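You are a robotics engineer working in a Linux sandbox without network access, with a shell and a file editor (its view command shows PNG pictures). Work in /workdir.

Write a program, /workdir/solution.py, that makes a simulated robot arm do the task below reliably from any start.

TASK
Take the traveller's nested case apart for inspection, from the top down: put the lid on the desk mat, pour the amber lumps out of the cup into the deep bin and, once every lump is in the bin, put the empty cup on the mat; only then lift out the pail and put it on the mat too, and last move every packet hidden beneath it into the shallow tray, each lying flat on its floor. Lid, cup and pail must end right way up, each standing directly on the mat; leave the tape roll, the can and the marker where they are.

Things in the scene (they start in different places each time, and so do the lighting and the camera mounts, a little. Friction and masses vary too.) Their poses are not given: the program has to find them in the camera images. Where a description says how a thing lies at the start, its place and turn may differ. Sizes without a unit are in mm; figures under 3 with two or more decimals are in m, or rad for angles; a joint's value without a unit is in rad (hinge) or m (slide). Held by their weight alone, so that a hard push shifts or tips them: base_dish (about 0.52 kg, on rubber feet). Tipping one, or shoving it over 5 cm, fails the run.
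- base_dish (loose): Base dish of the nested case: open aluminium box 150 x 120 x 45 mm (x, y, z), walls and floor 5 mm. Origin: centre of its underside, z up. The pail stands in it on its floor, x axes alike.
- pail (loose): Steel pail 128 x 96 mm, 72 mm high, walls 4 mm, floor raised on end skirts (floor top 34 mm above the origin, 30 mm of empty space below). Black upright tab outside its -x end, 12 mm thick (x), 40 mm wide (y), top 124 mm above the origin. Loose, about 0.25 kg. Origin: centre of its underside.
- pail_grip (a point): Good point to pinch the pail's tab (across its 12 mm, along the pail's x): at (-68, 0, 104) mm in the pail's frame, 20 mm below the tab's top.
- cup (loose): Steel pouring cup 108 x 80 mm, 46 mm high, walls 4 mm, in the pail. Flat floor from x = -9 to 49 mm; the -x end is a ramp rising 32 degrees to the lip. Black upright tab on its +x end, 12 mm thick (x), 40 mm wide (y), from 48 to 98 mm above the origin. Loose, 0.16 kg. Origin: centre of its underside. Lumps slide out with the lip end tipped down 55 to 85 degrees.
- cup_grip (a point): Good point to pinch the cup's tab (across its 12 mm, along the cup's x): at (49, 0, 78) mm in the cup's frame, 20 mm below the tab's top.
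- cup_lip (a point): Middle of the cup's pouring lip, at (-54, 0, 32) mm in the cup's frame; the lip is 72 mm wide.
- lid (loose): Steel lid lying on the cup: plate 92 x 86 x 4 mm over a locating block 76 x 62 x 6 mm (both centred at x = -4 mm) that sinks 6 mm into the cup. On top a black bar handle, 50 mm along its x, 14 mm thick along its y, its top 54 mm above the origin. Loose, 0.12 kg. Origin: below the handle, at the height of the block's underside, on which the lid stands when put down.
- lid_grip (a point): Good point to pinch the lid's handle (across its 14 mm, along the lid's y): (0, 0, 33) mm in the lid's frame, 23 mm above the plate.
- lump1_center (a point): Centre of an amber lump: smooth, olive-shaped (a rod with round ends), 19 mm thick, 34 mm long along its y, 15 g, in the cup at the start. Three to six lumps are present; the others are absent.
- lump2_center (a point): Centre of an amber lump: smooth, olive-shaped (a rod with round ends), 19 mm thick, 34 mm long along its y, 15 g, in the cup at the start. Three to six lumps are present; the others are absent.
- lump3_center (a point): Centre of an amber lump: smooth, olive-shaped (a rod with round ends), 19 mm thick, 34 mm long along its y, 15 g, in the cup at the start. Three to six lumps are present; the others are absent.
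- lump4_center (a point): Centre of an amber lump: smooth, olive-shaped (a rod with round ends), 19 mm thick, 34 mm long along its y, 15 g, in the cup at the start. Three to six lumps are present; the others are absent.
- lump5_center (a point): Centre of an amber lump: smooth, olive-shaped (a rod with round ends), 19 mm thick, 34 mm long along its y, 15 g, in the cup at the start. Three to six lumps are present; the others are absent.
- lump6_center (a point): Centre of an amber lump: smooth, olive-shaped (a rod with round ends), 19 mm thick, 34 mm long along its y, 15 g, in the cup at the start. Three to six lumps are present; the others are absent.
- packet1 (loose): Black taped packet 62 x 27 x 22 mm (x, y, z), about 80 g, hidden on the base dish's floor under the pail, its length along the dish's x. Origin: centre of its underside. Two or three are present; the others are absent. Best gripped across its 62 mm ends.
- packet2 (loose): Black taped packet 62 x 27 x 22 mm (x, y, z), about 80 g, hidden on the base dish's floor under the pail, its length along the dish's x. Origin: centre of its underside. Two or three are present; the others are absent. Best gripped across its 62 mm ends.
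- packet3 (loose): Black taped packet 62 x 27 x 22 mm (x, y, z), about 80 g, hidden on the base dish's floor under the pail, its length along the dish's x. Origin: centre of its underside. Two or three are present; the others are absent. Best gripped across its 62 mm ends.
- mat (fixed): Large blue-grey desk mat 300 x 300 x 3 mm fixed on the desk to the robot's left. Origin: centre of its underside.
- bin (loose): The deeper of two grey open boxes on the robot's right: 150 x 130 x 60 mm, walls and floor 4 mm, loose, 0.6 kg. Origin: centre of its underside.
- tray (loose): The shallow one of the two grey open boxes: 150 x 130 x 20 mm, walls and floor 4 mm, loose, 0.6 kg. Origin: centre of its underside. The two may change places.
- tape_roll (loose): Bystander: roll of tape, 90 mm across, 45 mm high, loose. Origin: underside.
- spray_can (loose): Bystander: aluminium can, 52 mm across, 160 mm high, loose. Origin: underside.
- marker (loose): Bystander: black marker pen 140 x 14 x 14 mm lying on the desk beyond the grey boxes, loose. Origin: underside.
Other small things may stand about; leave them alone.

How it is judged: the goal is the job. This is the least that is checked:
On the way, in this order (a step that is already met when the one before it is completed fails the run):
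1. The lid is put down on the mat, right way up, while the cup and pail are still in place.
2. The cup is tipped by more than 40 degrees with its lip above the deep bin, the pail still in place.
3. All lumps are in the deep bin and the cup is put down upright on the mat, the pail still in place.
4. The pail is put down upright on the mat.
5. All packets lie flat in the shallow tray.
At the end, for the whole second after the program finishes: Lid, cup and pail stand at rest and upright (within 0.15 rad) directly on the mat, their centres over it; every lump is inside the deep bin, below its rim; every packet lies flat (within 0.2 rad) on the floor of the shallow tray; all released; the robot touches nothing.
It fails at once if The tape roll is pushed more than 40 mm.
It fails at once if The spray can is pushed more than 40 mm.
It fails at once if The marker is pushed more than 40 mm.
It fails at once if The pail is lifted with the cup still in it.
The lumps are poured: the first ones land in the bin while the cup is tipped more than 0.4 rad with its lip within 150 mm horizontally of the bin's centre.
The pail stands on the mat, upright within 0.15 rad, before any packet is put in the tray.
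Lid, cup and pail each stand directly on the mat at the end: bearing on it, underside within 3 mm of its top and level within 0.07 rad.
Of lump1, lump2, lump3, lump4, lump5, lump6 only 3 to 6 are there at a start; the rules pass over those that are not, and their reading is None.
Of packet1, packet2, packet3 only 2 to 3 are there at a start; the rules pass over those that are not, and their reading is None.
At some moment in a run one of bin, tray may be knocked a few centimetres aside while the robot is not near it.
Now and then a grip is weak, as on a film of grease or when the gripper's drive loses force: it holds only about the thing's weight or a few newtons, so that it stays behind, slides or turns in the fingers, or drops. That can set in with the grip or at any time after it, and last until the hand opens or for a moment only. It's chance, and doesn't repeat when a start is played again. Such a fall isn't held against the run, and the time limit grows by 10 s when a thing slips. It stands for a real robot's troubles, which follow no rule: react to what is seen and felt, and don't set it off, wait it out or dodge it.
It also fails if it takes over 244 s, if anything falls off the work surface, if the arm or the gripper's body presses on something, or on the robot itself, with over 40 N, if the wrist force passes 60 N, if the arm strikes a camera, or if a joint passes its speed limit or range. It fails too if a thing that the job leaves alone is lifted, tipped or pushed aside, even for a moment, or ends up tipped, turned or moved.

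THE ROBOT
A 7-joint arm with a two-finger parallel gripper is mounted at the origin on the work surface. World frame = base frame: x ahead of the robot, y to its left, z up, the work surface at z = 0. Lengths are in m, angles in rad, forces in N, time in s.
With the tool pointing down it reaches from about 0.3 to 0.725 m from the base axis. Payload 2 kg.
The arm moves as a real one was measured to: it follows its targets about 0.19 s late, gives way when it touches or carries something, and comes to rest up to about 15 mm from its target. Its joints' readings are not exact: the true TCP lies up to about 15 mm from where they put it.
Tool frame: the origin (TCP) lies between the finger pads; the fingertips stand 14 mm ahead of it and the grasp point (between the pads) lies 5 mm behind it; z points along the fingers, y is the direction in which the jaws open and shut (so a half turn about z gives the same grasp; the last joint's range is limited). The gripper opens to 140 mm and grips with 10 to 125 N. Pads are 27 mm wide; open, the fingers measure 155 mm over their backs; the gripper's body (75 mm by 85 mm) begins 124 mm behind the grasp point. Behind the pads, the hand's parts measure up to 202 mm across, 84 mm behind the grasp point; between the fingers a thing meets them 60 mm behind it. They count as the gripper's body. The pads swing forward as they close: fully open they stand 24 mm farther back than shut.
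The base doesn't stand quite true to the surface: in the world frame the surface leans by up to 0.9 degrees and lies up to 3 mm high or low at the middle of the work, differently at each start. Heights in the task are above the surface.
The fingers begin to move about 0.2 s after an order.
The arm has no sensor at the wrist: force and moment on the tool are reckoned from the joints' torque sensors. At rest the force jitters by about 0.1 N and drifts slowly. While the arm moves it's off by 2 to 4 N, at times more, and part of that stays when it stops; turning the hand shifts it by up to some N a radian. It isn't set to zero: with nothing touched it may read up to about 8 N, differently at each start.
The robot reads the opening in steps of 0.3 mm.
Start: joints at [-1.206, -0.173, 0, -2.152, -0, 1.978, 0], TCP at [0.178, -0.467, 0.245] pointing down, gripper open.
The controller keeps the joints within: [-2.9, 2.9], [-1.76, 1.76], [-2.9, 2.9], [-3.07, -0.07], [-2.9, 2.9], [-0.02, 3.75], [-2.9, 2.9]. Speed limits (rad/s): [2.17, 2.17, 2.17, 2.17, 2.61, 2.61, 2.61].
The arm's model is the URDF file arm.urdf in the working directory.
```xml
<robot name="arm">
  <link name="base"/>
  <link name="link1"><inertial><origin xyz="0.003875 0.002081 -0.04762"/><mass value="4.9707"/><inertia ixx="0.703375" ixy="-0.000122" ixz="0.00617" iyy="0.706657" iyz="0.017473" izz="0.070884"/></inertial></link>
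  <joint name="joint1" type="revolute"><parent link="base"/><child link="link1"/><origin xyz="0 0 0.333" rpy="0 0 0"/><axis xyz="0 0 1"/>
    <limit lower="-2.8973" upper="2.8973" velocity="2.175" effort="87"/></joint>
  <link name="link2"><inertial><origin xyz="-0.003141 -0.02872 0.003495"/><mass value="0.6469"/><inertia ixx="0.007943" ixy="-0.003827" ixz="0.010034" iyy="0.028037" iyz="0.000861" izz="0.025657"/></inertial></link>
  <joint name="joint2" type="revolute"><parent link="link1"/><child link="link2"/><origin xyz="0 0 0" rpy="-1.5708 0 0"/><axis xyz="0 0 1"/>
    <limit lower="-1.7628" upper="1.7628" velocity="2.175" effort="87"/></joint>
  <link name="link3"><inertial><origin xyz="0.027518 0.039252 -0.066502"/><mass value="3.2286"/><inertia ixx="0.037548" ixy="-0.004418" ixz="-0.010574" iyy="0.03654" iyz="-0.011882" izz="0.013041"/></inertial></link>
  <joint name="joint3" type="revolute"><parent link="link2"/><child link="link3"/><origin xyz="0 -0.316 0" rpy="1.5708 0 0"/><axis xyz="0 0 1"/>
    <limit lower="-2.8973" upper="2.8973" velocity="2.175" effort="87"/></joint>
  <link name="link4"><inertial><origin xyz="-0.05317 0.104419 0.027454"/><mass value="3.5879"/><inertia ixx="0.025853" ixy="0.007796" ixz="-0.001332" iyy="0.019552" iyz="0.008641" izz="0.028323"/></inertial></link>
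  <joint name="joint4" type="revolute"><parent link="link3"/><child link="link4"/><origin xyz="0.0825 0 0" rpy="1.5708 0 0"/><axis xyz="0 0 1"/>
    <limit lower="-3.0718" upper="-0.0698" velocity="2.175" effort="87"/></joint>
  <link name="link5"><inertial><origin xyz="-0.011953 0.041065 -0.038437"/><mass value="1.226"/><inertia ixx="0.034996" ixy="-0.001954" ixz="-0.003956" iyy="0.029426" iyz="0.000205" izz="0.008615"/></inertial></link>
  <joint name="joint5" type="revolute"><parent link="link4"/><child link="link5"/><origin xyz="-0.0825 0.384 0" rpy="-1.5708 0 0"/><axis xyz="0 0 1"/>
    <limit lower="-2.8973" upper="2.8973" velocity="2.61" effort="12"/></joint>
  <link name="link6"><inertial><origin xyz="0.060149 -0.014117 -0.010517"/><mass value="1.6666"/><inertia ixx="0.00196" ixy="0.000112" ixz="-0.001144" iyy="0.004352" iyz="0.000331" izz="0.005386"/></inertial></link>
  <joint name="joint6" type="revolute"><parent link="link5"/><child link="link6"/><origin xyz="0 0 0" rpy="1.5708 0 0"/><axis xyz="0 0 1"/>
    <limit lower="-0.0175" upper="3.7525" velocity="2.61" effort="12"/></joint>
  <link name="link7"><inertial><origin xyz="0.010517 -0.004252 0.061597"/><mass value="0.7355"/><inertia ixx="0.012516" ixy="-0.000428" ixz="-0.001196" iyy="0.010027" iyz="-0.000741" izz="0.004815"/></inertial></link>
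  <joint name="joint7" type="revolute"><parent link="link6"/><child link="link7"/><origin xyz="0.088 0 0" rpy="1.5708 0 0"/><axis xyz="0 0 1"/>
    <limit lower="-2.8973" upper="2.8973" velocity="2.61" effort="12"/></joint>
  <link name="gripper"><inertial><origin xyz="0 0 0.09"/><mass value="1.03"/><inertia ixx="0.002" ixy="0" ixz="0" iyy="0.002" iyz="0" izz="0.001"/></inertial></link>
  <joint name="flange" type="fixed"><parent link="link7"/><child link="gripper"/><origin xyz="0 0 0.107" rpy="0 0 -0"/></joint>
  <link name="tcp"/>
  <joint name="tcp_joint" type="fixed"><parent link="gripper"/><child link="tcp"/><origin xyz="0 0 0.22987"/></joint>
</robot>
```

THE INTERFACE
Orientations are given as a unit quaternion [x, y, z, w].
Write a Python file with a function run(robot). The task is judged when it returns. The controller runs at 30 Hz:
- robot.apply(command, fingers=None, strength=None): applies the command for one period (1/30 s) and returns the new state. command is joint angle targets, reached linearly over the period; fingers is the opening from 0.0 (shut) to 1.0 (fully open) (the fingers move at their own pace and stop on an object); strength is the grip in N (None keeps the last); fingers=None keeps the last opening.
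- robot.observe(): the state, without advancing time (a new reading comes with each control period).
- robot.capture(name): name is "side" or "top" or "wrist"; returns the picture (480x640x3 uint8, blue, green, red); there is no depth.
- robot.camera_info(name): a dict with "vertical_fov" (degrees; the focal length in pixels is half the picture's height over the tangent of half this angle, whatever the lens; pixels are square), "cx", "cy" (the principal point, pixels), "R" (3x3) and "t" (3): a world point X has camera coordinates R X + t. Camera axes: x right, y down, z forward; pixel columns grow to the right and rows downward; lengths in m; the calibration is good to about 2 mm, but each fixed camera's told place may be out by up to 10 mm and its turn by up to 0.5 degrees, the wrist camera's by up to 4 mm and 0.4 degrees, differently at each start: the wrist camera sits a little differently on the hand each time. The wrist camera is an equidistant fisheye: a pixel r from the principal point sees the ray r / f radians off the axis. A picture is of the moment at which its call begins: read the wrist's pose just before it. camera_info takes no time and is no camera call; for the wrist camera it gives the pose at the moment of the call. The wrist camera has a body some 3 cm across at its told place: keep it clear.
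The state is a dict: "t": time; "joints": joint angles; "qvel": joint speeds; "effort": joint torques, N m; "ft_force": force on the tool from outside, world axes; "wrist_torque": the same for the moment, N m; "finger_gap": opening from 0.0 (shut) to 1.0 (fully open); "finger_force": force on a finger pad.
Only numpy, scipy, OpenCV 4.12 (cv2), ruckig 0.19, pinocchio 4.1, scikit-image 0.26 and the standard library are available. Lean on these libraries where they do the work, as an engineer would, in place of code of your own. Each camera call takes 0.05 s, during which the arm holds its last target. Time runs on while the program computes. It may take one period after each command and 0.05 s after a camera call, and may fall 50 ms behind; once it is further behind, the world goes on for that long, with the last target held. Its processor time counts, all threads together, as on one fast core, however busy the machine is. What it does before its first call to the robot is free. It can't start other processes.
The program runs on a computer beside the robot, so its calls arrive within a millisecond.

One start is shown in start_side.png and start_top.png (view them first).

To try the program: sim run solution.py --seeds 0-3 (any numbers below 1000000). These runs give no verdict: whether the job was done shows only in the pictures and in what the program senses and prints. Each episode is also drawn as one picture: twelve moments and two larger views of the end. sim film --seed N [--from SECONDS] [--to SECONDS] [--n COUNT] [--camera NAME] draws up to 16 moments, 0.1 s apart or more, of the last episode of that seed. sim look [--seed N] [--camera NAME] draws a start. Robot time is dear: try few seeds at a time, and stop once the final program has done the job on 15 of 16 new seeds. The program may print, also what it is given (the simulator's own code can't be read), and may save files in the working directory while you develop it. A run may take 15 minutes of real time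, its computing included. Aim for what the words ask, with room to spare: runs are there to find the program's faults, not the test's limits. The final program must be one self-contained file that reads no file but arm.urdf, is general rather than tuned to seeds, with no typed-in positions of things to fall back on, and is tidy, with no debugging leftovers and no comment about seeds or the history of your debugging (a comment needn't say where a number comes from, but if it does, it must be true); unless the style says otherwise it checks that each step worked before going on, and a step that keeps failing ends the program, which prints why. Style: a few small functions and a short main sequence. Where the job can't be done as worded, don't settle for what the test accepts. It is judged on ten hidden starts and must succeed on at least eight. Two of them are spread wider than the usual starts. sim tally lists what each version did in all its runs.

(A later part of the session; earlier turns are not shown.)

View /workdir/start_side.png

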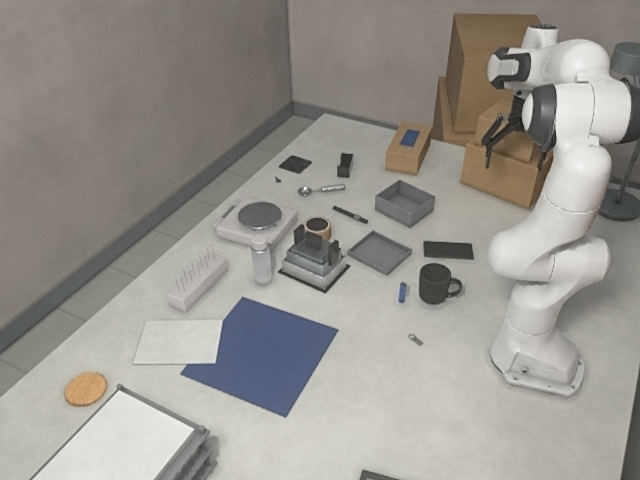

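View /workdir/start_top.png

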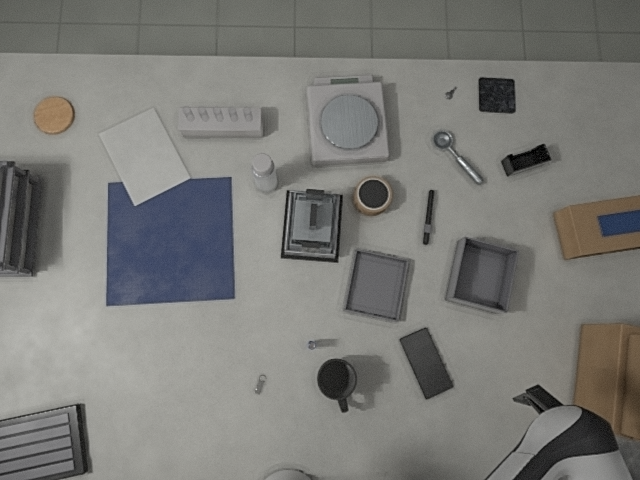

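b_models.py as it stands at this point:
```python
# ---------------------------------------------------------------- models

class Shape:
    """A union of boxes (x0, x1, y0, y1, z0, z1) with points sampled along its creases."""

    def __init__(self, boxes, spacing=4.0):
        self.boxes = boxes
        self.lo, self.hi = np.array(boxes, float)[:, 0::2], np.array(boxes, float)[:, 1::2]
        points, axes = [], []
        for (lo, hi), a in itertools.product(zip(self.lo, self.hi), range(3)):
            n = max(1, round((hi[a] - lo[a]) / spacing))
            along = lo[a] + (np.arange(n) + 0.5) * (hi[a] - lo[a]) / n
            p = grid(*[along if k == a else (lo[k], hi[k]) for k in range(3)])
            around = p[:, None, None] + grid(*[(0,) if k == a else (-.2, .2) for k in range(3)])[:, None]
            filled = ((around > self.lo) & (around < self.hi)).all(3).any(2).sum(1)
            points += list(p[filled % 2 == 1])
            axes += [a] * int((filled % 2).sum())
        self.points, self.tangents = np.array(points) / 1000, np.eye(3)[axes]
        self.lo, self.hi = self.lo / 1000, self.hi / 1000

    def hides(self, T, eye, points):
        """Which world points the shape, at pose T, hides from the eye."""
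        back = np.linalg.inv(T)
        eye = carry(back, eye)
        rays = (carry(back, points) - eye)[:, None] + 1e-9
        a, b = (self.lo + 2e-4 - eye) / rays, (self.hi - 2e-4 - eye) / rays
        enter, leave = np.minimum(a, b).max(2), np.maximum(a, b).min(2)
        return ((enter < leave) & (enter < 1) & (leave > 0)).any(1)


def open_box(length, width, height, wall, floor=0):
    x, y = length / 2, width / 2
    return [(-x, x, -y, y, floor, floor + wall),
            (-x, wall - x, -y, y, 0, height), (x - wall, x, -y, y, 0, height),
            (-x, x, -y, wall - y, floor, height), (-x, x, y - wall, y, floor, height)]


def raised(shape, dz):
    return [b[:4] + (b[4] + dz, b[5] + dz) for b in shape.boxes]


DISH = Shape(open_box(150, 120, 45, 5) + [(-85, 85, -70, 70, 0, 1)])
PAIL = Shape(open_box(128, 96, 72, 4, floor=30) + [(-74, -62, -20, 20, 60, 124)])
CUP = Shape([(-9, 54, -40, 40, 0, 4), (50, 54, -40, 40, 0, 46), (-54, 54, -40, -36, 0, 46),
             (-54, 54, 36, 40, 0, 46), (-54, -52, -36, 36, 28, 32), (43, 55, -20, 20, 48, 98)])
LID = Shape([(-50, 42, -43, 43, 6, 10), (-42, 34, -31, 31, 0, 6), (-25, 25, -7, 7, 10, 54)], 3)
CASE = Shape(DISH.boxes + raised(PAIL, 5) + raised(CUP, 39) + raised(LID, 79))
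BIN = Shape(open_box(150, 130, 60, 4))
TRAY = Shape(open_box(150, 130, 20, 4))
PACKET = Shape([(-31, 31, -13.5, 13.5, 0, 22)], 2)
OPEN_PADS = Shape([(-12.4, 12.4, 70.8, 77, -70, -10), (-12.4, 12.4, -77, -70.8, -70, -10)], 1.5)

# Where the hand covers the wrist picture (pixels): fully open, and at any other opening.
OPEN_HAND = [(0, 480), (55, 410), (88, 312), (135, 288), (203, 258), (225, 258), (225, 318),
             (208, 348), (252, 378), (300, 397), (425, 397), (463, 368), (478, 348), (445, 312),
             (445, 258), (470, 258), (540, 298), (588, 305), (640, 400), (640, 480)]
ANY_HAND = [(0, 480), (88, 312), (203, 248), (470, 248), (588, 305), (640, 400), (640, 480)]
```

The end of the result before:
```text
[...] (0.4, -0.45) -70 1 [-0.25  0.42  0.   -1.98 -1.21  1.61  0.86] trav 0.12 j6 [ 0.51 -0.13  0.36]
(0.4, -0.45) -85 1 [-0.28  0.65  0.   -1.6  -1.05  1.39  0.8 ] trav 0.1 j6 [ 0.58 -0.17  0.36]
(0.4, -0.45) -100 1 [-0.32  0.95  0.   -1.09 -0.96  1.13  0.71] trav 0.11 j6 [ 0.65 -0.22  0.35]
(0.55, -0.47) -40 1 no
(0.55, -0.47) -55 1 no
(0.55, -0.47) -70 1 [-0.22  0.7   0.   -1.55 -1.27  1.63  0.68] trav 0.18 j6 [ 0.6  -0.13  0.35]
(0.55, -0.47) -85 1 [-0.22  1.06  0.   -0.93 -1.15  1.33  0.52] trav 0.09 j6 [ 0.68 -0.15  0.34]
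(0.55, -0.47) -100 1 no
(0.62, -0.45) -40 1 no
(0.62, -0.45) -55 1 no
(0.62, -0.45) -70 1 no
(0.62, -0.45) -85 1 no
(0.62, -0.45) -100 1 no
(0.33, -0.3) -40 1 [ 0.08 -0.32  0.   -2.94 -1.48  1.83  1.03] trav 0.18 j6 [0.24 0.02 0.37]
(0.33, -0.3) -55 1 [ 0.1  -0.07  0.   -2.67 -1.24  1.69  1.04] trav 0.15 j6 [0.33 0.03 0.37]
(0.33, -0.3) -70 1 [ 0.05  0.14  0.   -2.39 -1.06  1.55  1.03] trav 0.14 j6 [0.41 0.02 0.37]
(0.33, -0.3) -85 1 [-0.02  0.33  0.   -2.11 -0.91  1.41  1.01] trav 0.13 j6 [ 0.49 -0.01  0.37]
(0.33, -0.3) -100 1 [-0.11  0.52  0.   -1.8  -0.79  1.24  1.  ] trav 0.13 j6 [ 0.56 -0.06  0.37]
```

```bash
cd /workdir; cat > f_armclass.py <<'E'
class Arm:
    """Smooth moves, gripping and wrist pictures. Raises Mishap when a held thing is lost."""

    def __init__(self, robot):
        self.robot, self.state = robot, robot.observe()
        self.command = np.array(self.state["joints"])
        self.goal = forward(self.command)
        self.opening, self.strength = STROKE, 60.0
        self.holding = None  # width of the thing in the hand
        self.mount = np.zeros(3)  # the wrist camera's true place less its told one, tool axes

    @property
    def tool(self):
        return forward(np.array(self.state["joints"]))

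    @property
    def gap(self):
        return self.state["finger_gap"] * STROKE

    def tick(self, q=None):
        self.command = self.command if q is None else q
        self.state = self.robot.apply(self.command, self.opening / STROKE, self.strength)
        if self.holding and self.gap < self.holding - 0.005:
            self.holding, self.goal = None, self.tool
            raise Mishap("it slipped out of the fingers")

    def wait(self, seconds):
        for _ in range(round(seconds * RATE)):
            self.tick()

    def follow(self, path, speed=0.35, limit=None):
        """Run through the poses of the path; stop and back off at a change of force over limit."""
        joints = [self.command]
        for T in path:
            joints.append(inverse(T, joints[-1]))
        joints = np.array(joints)
        places = np.array([forward(q)[:3, 3] for q in joints])
        clock = np.r_[0, np.cumsum(np.maximum(np.linalg.norm(np.diff(places, axis=0), axis=1) / speed,
                                              abs(np.diff(joints, axis=0)).max(1) / 1.5) + 1e-6)]
        ticks = int((1.5 * clock[-1] + 0.35) * RATE)
        force = self.state["ft_force"]
        for u in np.arange(1, ticks + 1) / ticks:
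            now = clock[-1] * (1 - np.cos(np.pi * u)) / 2
            self.tick(np.array([np.interp(now, clock, column) for column in joints.T]))
            if limit and np.linalg.norm(self.state["ft_force"] - force) > limit:
                self.goal = nudged(self.tool, (0, 0, 0.003, 0, 0, 0))
                self.tick(self.command)
                raise Mishap("the hand ran into something")
        self.goal = path[-1]

    def move(self, T, speed=0.35, limit=None):
        self.follow(line(self.goal, T), speed, limit)

    def travel(self, T, height):
        """Move to T, never lower than height on the way across."""
        if self.goal[2, 3] < height - 0.005:
            self.move(at_height(self.goal, height))
        self.move(at_height(T, max(height, T[2, 3])))
        if T[2, 3] < height:
            self.move(T)

    def rest(self):
        for n in range(30):
            self.tick()
            if n > 4 and abs(self.state["qvel"]).max() < 0.012:
                break

    def settle(self, tolerance=0.001):
        """Lean on the targets until the joint readings put the tool at its goal."""
        self.wait(0.3)
        trim = difference(forward(self.command), self.goal)
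        for _ in range(40):
            error = difference(self.goal, self.tool)
            if np.linalg.norm(error[:3]) < tolerance and np.linalg.norm(error[3:]) < 8 * tolerance:
                break
            trim = np.clip(trim + 0.1 * error, *np.outer((-1, 1), [0.015] * 3 + [0.06] * 3))
            self.tick(inverse(nudged(self.goal, trim), self.command))

    def touch_down(self, depth):
        """Sink slowly until something bears on the tool; tell whether anything did."""
        start, pushes = forward(self.command), []
        for n in range(1, int(depth / 0.001)):
            self.tick(inverse(nudged(start, (0, 0, -0.001 * n, 0, 0, 0)), self.command))
            pushes.append(self.state["ft_force"][2])
            if n > 10 and np.mean(pushes[-2:]) > np.median(pushes[6:max(10, n - 6)]) + 4:
                self.tick(inverse(nudged(start, (0, 0, -0.001 * (n - 2), 0, 0, 0)), self.command))
                self.tick(inverse(nudged(start, (0, 0, -0.001 * (n - 4), 0, 0, 0)), self.command))
                break
        self.rest()
        self.goal = self.tool
        return n < int(depth / 0.001) - 1

    def fingers(self, opening):
        """Open or close, and wait until the fingers have stopped."""
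        self.opening, self.holding = opening, None
        self.wait(0.3)
        gaps = []
        while len(gaps) < 4 or (np.ptp(gaps[-4:]) > 0.0004 and len(gaps) < 45):
            self.tick()
            gaps.append(self.gap)

    def grip(self, width):
        self.fingers(0.0)
        if abs(self.gap - width) > 0.005:
            raise Mishap(f"the fingers closed to {self.gap * 1000:.0f} mm, not {width * 1000:.0f} mm")
        self.holding = width

    def snapshot(self):
        """A wrist picture, with the pose of the camera in the tool frame and of the tool."""
        self.rest()
        tool, info = self.tool, self.robot.camera_info("wrist")
        R, t = np.array(info["R"]), np.array(info["t"])
        return self.robot.capture("wrist"), dict(info, R=R @ tool[:3, :3], t=t + R @ tool[:3, 3]), tool

    def view(self, snapshot=None):
        image, info, tool = snapshot or self.snapshot()
        R = info["R"] @ tool[:3, :3].T
        t = info["t"] - info["R"] @ self.mount - R @ tool[:3, 3]
        return View(image, dict(info, R=R, t=t), OPEN_HAND if self.gap > 0.135 else ANY_HAND)

    def fixed_view(self, name):
        return View(self.robot.capture(name), self.robot.camera_info(name))


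E
python - <<'E'
s=open('b_models.py').read()
s=s.replace('''ANY_HAND = [(0, 480), (88, 312), (203, 248), (470, 248), (588, 305), (640, 400), (640, 480)]
''','''ANY_HAND = [(0, 480), (88, 312), (203, 248), (470, 248), (588, 305), (640, 400), (640, 480)]
BEHIND_PADS = [(0, 480), (0, 296), (185, 296), (185, 345), (485, 345), (485, 296), (640, 296), (640, 480)]
''')
s=s.replace('''            n = max(1, round((hi[a] - lo[a]) / spacing))''','''            n = max(1, round((hi[a] - lo[a]) / (1.5 if hi[2] - lo[2] > 40 and max(hi - lo) < 70 else spacing)))''')
open('b_models.py','w').write(s)
E
cat > g_task.py <<'E'
CLEAR = 0.18  # height that passes over everything on the desk
LOOK = 0.23

def vantage(T, yaw, z=LOOK, ahead=0.0):
    """A tool pose within reach from which the wrist camera sees T."""
    xy = T[:2, 3] + ahead * np.array([np.cos(yaw), np.sin(yaw)])
    radius = np.linalg.norm(xy)
    return down(*xy * np.clip(radius, 0.36, 0.71) / radius, z, yaw)

def upright(T, z=None):
    return pose(T[0, 3], T[1, 3], T[2, 3] if z is None else z, yaw_of(T))

def find_boxes(top, side):
    outlines = [best_fit(TRAY, turned(T, 2), [top], reach=0.018, step=0.003, turn=0.15, tries=1)[0]
                for T in box_outlines(top, 3)]
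    fits = [locate(CASE, upright(T, 0), [top], reach=0.018, step=0.003, tries=2) for T in outlines]
    k = int(np.argmax([q for _, q in fits]))
    boxes = [upright(T, 0) for i, T in enumerate(outlines) if i != k]
    deep, shallow = ([locate(s, T, [side], reach=0.03, step=0.003, turn=0.05, tries=2)[1] for T in boxes] for s in (BIN, TRAY))
    if deep[0] + shallow[1] < deep[1] + shallow[0]:
        boxes.reverse()
    return upright(fits[k][0], 0), *boxes

def run(robot):
    arm = Arm(robot)
    top, side = arm.fixed_view("top"), arm.fixed_view("side")
    shots = [arm.snapshot()]
    case, bin_, tray = find_boxes(top, side)
    say(arm, 'boxes', show(case), show(bin_), show(tray))
    yaw = wrap(yaw_of(case), np.pi)
    for dy in (-0.08, 0.06):
        arm.move(vantage(pose(*case[:2, 3], 0, yaw) @ pose(y=dy), yaw, ahead=0.02))
        shots.append(arm.snapshot())
    pads, q = locate(OPEN_PADS, np.eye(4), [View(im, info, BEHIND_PADS) for im, info, _ in shots], reach=0.007, turn=0, step=0.001, tries=3)
    arm.mount = -pads[:3, 3]
    say(arm, 'mount', arm.mount, q)
    views = [arm.view(s) for s in shots[1:]]
    C, q = best_fit(CASE, [case, case @ pose(yaw=np.pi)], views, reach=0.033, step=0.003, rise=0.016, turn=0.05, tries=3)
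    say(arm, 'case', show(C), q); pic(views, [(CASE, C)])
    hsv = cv2.cvtColor(top.image, cv2.COLOR_BGR2HSV)
    m = cv2.inRange(hsv, (100, 70, 30), (130, 255, 255)); n, lab, st, cen = cv2.connectedComponentsWithStats(m)
    mat = top.on_plane(cen[[1 + st[1:, 4].argmax()]], 0)[0] + np.r_[(C - case)[:2, 3], 0]
    parts = [(LID, C @ pose(z=.079), (0, 0, .033), 0, .014, (-.07, .07)), (CUP, C @ pose(z=.039), (.049, 0, .078), np.pi / 2, .012, (.07, -.07)),
             (PAIL, C @ pose(z=.005), (-.068, 0, .104), np.pi / 2, .012, (-.06, -.07))]
    for k, (shape, T, g, gy, w, slot) in enumerate(parts):
        G = down(g[0], g[1], g[2] - .005, gy)
        arm.opening = STROKE
        arm.travel(vantage(T, yaw_of(T) + gy), LOOK)
        v = arm.view()
        rest = [p[:2] for p in parts[k + 1:]] + [(DISH, C)]
        T, q = locate(shape, T, [v], rest, reach=0.008, turn=0.05)
        say(arm, 'part', show(T), q); pic([v], [(shape, T)], rest)
        grasp = T @ G
        arm.opening = .05
        arm.move(grasp @ pose(z=-.05)); arm.settle(.002)
        arm.move(grasp, .1, 20); arm.settle()
        say(arm, 'at', difference(arm.tool, grasp))
        arm.grip(w); say(arm, 'grip', arm.gap, arm.state['finger_force'])
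        H = CLEAR + g[2]
        arm.move(at_height(grasp, H), .2)
        v = arm.view(); pic([v], [(shape, arm.tool @ np.linalg.inv(G))])
        if shape is CUP:
            b = np.arctan2(bin_[1, 3], bin_[0, 3])
            arm.move(vantage(bin_, b + np.pi / 2, H, .11))
            v = arm.view()
            B, q = locate(BIN, upright(bin_, C[2, 3]), [v], reach=.06, step=.004, turn=.3)
            say(arm, 'bin', show(B), q); pic([v], [(BIN, B)])
            P = [pose(B[0, 3], B[1, 3], B[2, 3] + .08, b - 1.22) @ pose(x=.015, pitch=-t) @ pose(x=.054) @ G for t in np.linspace(0, 1.25, 16)]
            arm.travel(P[0], H)
            arm.follow(P[1:], .1); arm.wait(.7)
            raw(arm)
            arm.follow(P[-2::-1]); arm.move(at_height(P[0], H)); raw(arm)
        D = pose(mat[0] + slot[0], mat[1] + slot[1], C[2, 3] + .003, 0) @ G
        arm.travel(nudged(D, (0, 0, .03, 0, 0, 0)), H); arm.rest()
        say(arm, 'lower')
        ok = arm.touch_down(.06)
        say(arm, 'touch', ok, difference(arm.tool, D))
        arm.fingers(.05)
        arm.move(at_height(arm.goal, LOOK)); arm.fingers(STROKE)
        v = arm.view(); X, q = locate(shape, D @ np.linalg.inv(G), [v], rise=.016); say(arm, 'placed', show(X), q); pic([v], [(shape, X)])
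    for yaw, z in ((0, LOOK), (np.pi / 2, LOOK), (np.pi / 2, .12)):
        arm.travel(vantage(C, yaw_of(C) + yaw, z), LOOK); pic([arm.view()], [(DISH, C)])
E
cat > tail.py <<'E'

import pickle, time, traceback
LOG = dict(states=[], shots=[], pics=[], notes=[])
def say(arm, *a):
    print('%.1f' % arm.state['t'], *a); LOG['notes'].append((arm.state['t'], a[0]))
def pic(views, items, screens=()):
    for v in views: LOG['pics'].append((v, items, screens))
def raw(arm):
    arm.snapshot()
class Spy:
    def __init__(s, r): s.r = r; s.info = {}
    def observe(s): return s.r.observe()
    def apply(s, q, f=None, st=None):
        x = s.r.apply(q, f, st); LOG['states'].append((q, f, x)); return x
    def camera_info(s, n): return s.r.camera_info(n)
    def capture(s, n):
        i = s.r.camera_info(n); st = s.r.observe(); im = s.r.capture(n); LOG['shots'].append((n, im, i, st)); return im
_run = run
def run(robot):
    try: _run(Spy(robot))
    except Exception: print(traceback.format_exc())
    tag = 'd/r%d' % (time.time_ns() // 10**7 % 10**7); print('LOG', tag, 'end', robot.observe()['t'])
    pics = LOG.pop('pics')
    pickle.dump(LOG, open(tag + '.pkl', 'wb'))
    if pics: sheet([draw(*p, size=400) for p in pics], 5, tag + '.jpg')
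E
cat > mk.sh <<'E'
cat a_head.py b_models.py c_vision.py d_find.py e_arm.py f_armclass.py g_task.py > solution.py
cat solution.py dbg.py tail.py > dev.py
E
sh mk.sh; time sim run dev.py --seeds 0
```

```text
seed 0: ran (72.91 s, 1.11 s of it while the program computed)
  peaks (forces smoothed over 0.04 s; joint_speed as a share of its limit): {'wrist_N': 4.79, 'joint_speed': 0.52}
  printed:
    0.3 boxes (661.1 116.8 0.0 yaw 0.024 tilt 0.000) (563.6 -216.9 0.0 yaw -0.104 tilt 0.000) (513.3 -418.7 0.0 yaw 0.198 tilt 0.000)
    6.3 mount [-0.0028  0.0004  0.0011] 0.80000347
    6.3 case (667.0 101.8 1.8 yaw 0.008 tilt 0.006) 0.5580567
    7.9 part (663.2 102.1 85.0 yaw 0.004 tilt 0.008) 0.7789871
    12.7 at [ 0.0009  0.0008 -0.0016  0.0031  0.0002 -0.002 ]
    13.1 grip 0.012539999999999999 59.44095075130463
    18.1 lower
    19.4 touch True [-0.0002 -0.0041  0.007  -0.0114  0.0083  0.0159]
    21.9 placed (392.9 476.9 12.8 yaw 0.014 tilt 0.005) 0.6870815
    25.0 part (666.6 108.1 39.7 yaw 0.007 tilt 0.008) 0.5522469
    29.2 at [-0.0007  0.0001  0.0007 -0.0016  0.0069  0.0021]
    29.6 grip 0.01089 58.74097466468811
    33.2 bin (557.4 -223.3 4.4 yaw -0.115 tilt 0.002) 0.6756509
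    46.5 lower
    48.0 touch True [-0.0004 -0.0044  0.0004 -0.0181  0.0042 -0.0074]
    50.4 placed (534.4 334.2 6.4 yaw -0.004 tilt 0.007) 0.5927002
    52.0 part (664.0 105.5 7.0 yaw 0.043 tilt 0.006) 0.59745675
    55.6 at [-0.     -0.0001  0.0009 -0.0015  0.0067  0.0024]
    56.1 grip 0.010559999999999998 60.44727623462677
    61.3 lower
    62.7 touch True [ 0.0016 -0.0033  0.0026 -0.0086  0.      0.0151]
    65.0 placed (405.9 339.5 17.0 yaw 0.009 tilt 0.000) 0.7275012
    LOG d/r1750941 end 71.475
seed 0 drawn, picture: /workdir/pics/film_20_0.png
1 run

real	4m28.268s
user	0m0.072s
sys	0m0.013s
```

View /workdir/d/r1750941.jpg

View /workdir/pics/film_20_0.png

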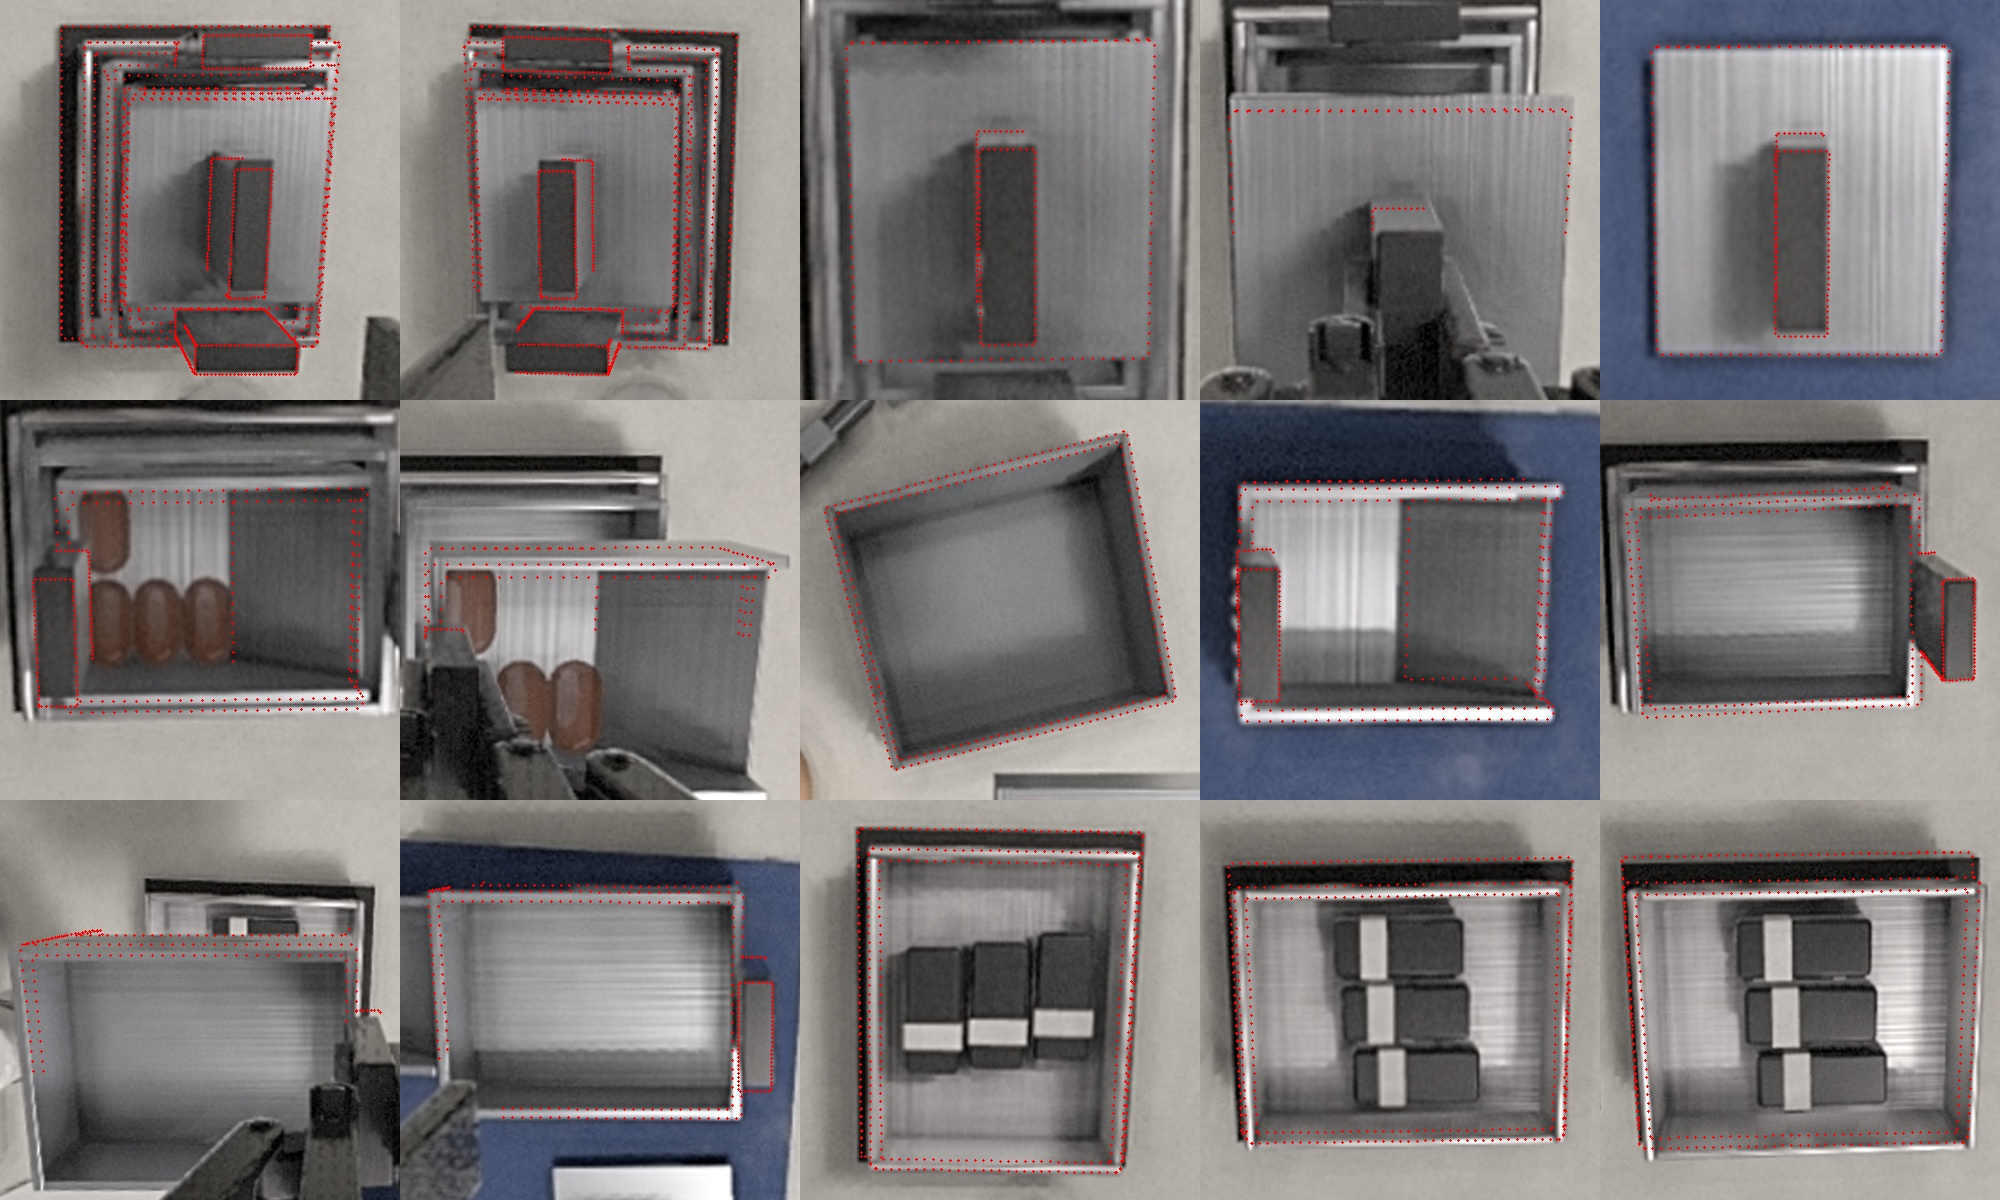

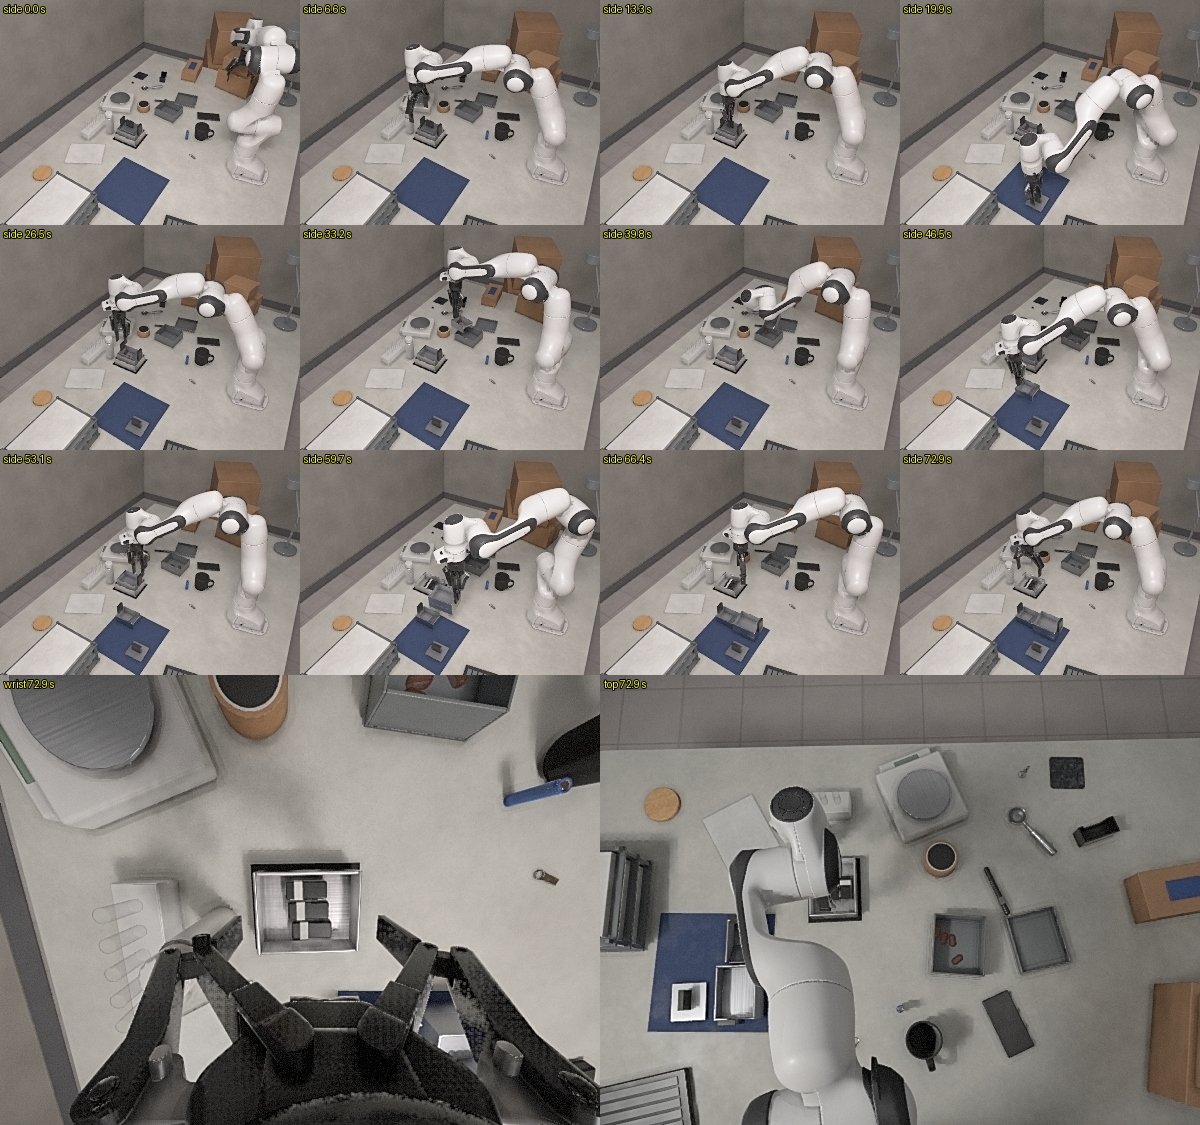

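```bash
cd /workdir; cat > ld.py <<'E'
import pickle,time,glob,sys
for f in 'a_head b_models c_vision d_find e_arm dbg'.split(): exec(open(f+'.py').read())
def views_of(tag,mount):
    L=pickle.load(open('d/%s.pkl'%tag,'rb'));V=[]
    for n,im,i,st in L['shots']:
        if n!='wrist': V.append(View(im,i));continue
        H=forward(st['joints']);i=dict(i);i['t']=i['t']-i['R']@H[:3,:3]@mount
        V.append(View(im,i,OPEN_HAND if st['finger_gap']>.96 else ANY_HAND));V[-1].tool=H
    return L,V
E
cat > t5.py <<'E'
exec(open('ld.py').read())
L,V=views_of('r1750941',np.array([-.0028,.0004,.0011]))
for t0,n in L['notes']:
    if n=='lower':
        print('lower')
        for q,f,s in L['states']:
            if t0<s['t']<t0+1.6: print('%.1f/%.1f/%.1f'%(forward(q)[2,3]*1000,forward(s['joints'])[2,3]*1000,s['ft_force'][2]),end=' ')
        print()
print([(round(s['finger_gap']*140,1),round(s['finger_force'])) for q,f,s in L['states'] if 29<s['t']<48][::6])
for k,s in enumerate(L['shots']): print(k,s[0],round(s[3]['t'],1),end='; ')
v=V[8];hsv=cv2.cvtColor(v.image,cv2.COLOR_BGR2HSV)
m=cv2.inRange(hsv,(0,80,30),(25,255,255));n,lab,st,c=cv2.connectedComponentsWithStats(m)
for k in range(1,n):
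    if st[k,4]>100: print(st[k],np.percentile(hsv[lab==k],[10,50,90],axis=0))
sheet([cv2.resize(V[k].image,(760,490)) for k in (8,11,12,17,18,19)],2)
E
python t5.py
```

View /workdir/m.png

```text
lower
61.8/57.5/-3.8 60.8/57.5/-4.2 59.8/57.5/-4.0 58.8/57.5/-4.2 57.8/57.6/-4.1 56.8/57.6/-4.3 55.8/57.6/-4.2 54.8/57.6/-4.2 53.8/57.6/-4.0 52.8/57.5/-3.7 51.8/57.2/-3.5 50.8/56.8/-3.1 49.8/56.2/-3.1 48.8/55.5/-3.1 47.8/54.6/-3.7 46.8/53.6/-3.7 45.8/52.6/-3.5 44.8/51.5/-3.9 43.8/50.4/-3.9 42.8/49.2/-4.0 41.8/48.1/-4.1 40.8/46.9/-3.9 39.8/45.8/-3.9 38.8/44.7/-3.9 37.8/43.6/-4.1 36.8/42.6/-4.3 35.8/41.6/-4.0 34.8/40.5/-4.2 33.8/39.7/5.5 35.8/39.7/0.4 37.8/39.8/-0.1 37.8/39.8/-1.4 37.8/39.8/-1.6 37.8/39.8/-1.7 37.8/39.8/-1.7 37.8/39.8/-1.7 37.8/39.8/-1.7 37.8/39.8/-1.6 37.8/39.8/-1.7 37.8/39.8/-1.6 37.8/39.8/-1.7 37.8/39.8/-1.7 37.8/39.8/-1.6 37.8/39.8/-3.5 37.8/39.7/-3.4 37.8/39.7/-3.2 37.8/39.7/-3.1 
lower
106.8/101.3/-5.0 105.8/101.3/-4.9 104.8/101.3/-4.7 103.8/101.4/-4.9 102.8/101.4/-4.7 101.8/101.4/-5.0 100.8/101.4/-5.0 99.8/101.3/-4.8 98.8/101.2/-4.5 97.8/100.9/-4.5 96.8/100.6/-4.4 95.8/100.1/-4.3 94.8/99.5/-4.1 93.8/98.8/-4.2 92.8/98.0/-4.4 91.8/97.1/-4.4 90.8/96.2/-4.7 89.8/95.2/-4.2 88.8/94.1/-4.1 87.8/93.1/-3.5 86.8/92.0/-3.8 85.8/90.9/-4.0 84.8/89.8/-3.2 83.8/88.7/-3.3 82.8/87.7/-2.7 81.8/86.6/-2.7 80.8/85.6/-2.8 79.8/84.5/-3.2 78.8/83.5/-3.4 77.8/82.5/-3.5 76.8/81.5/-4.1 75.8/80.5/-4.1 74.8/79.5/-3.9 73.8/78.6/-2.6 72.8/78.2/0.6 71.8/78.2/1.2 73.8/78.2/0.9 75.8/78.3/1.0 75.8/78.3/0.9 75.8/78.2/1.0 75.8/78.3/1.0 75.8/78.3/1.0 75.8/78.3/1.0 75.8/78.3/0.9 75.8/78.2/0.9 75.8/78.3/0.9 75.8/78.2/1.0 
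lower
132.8/126.6/-5.4 131.8/126.6/-5.2 130.8/126.6/-5.4 129.8/126.7/-5.3 128.8/126.7/-5.4 127.8/126.7/-5.7 126.8/126.7/-5.6 125.8/126.7/-5.8 124.8/126.5/-5.9 123.8/126.2/-5.8 122.8/125.8/-5.7 121.8/125.2/-6.2 120.8/124.5/-6.1 119.8/123.6/-5.6 118.8/122.7/-5.8 117.8/121.7/-6.0 116.8/120.7/-6.1 115.8/119.6/-5.7 114.8/118.5/-5.8 113.8/117.4/-5.9 112.8/116.3/-5.9 111.8/115.2/-5.3 110.8/114.1/-5.1 109.8/113.1/-5.4 108.8/112.0/-5.2 107.8/111.0/-5.1 106.8/110.0/-5.4 105.8/109.0/-4.8 104.8/108.2/-1.9 103.8/107.9/-2.2 102.8/107.9/-2.8 101.8/107.7/-2.6 100.8/107.5/-2.1 99.8/107.3/-1.7 98.8/107.0/-1.1 100.8/106.8/-0.6 102.8/106.6/-0.5 102.8/106.4/-0.6 102.8/106.4/-1.3 102.8/106.4/-1.1 102.8/106.4/-1.2 102.8/106.4/-1.2 102.8/106.4/-1.3 102.8/106.4/-1.2 102.8/106.4/-1.3 102.8/106.4/-1.2 102.8/106.4/-1.3 102.8/106.4/-1.2 
[(50.2, 0), (50.2, 0), (36.0, 0), (10.9, 59), (10.9, 59), (10.9, 58), (10.9, 58), (10.9, 58), (10.9, 58), (10.9, 58), (10.9, 58), (10.9, 58), (10.9, 58), (10.9, 58), (10.9, 58), (10.9, 58), (10.9, 58), (10.9, 58), (10.9, 58), (10.9, 58), (10.9, 58), (10.9, 58), (10.9, 58), (10.9, 58), (10.9, 58), (10.9, 58), (10.9, 58), (10.9, 58), (10.9, 58), (10.9, 58), (10.9, 58), (10.9, 58), (10.9, 58), (10.9, 58), (10.9, 58), (10.9, 58), (10.9, 58), (10.9, 59), (10.9, 59), (10.9, 59), (10.6, 61), (10.6, 61), (10.6, 62), (10.6, 62), (10.6, 62), (10.6, 62), (10.6, 62), (10.6, 62), (10.6, 62), (10.6, 62), (10.6, 62), (10.6, 62), (10.6, 62), (10.6, 62), (10.6, 62), (10.6, 62), (10.6, 62), (10.6, 62), (10.6, 62), (10.6, 62), (10.6, 62), (10.6, 62), (10.6, 62), (10.6, 62), (10.6, 62), (10.6, 62), (10.6, 62), (10.6, 62), (10.6, 62), (10.6, 62), (10.6, 61), (10.6, 62), (10.6, 62), (10.6, 62), (10.6, 62), (10.6, 62), (10.6, 62), (10.6, 62), (10.6, 62), (10.6, 62), (10.6, 62), (10.6, 62), (10.6, 62), (10.6, 62), (10.6, 62), (10.6, 62), (10.6, 62), (10.6, 62), (10.6, 62), (10.6, 62), (10.6, 62), (10.6, 62), (10.6, 62), (10.6, 62)]
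0 top 0.0; 1 side 0.1; 2 wrist 0.3; 3 wrist 4.8; 4 wrist 6.3; 5 wrist 7.9; 6 wrist 14.4; 7 wrist 21.9; 8 wrist 25.0; 9 wrist 31.3; 10 wrist 33.2; 11 wrist 39.0; 12 wrist 41.9; 13 wrist 50.4; 14 wrist 52.0; 15 wrist 58.0; 16 wrist 65.0; 17 wrist 67.6; 18 wrist 70.0; 19 wrist 71.4; [ 275    0   88   41 1982] [[ 13.  93. 103.]
 [ 13. 105. 124.]
 [ 14. 112. 136.]]
[345 247  15  28 306] [[ 7.  85.  74.5]
 [ 8.  92.  89. ]
 [ 8.  99.5 97. ]]
[348 281  51  29 977] [[  8.  84.  67.]
 [  8. 102.  77.]
 [  9. 121.  86.]]
```

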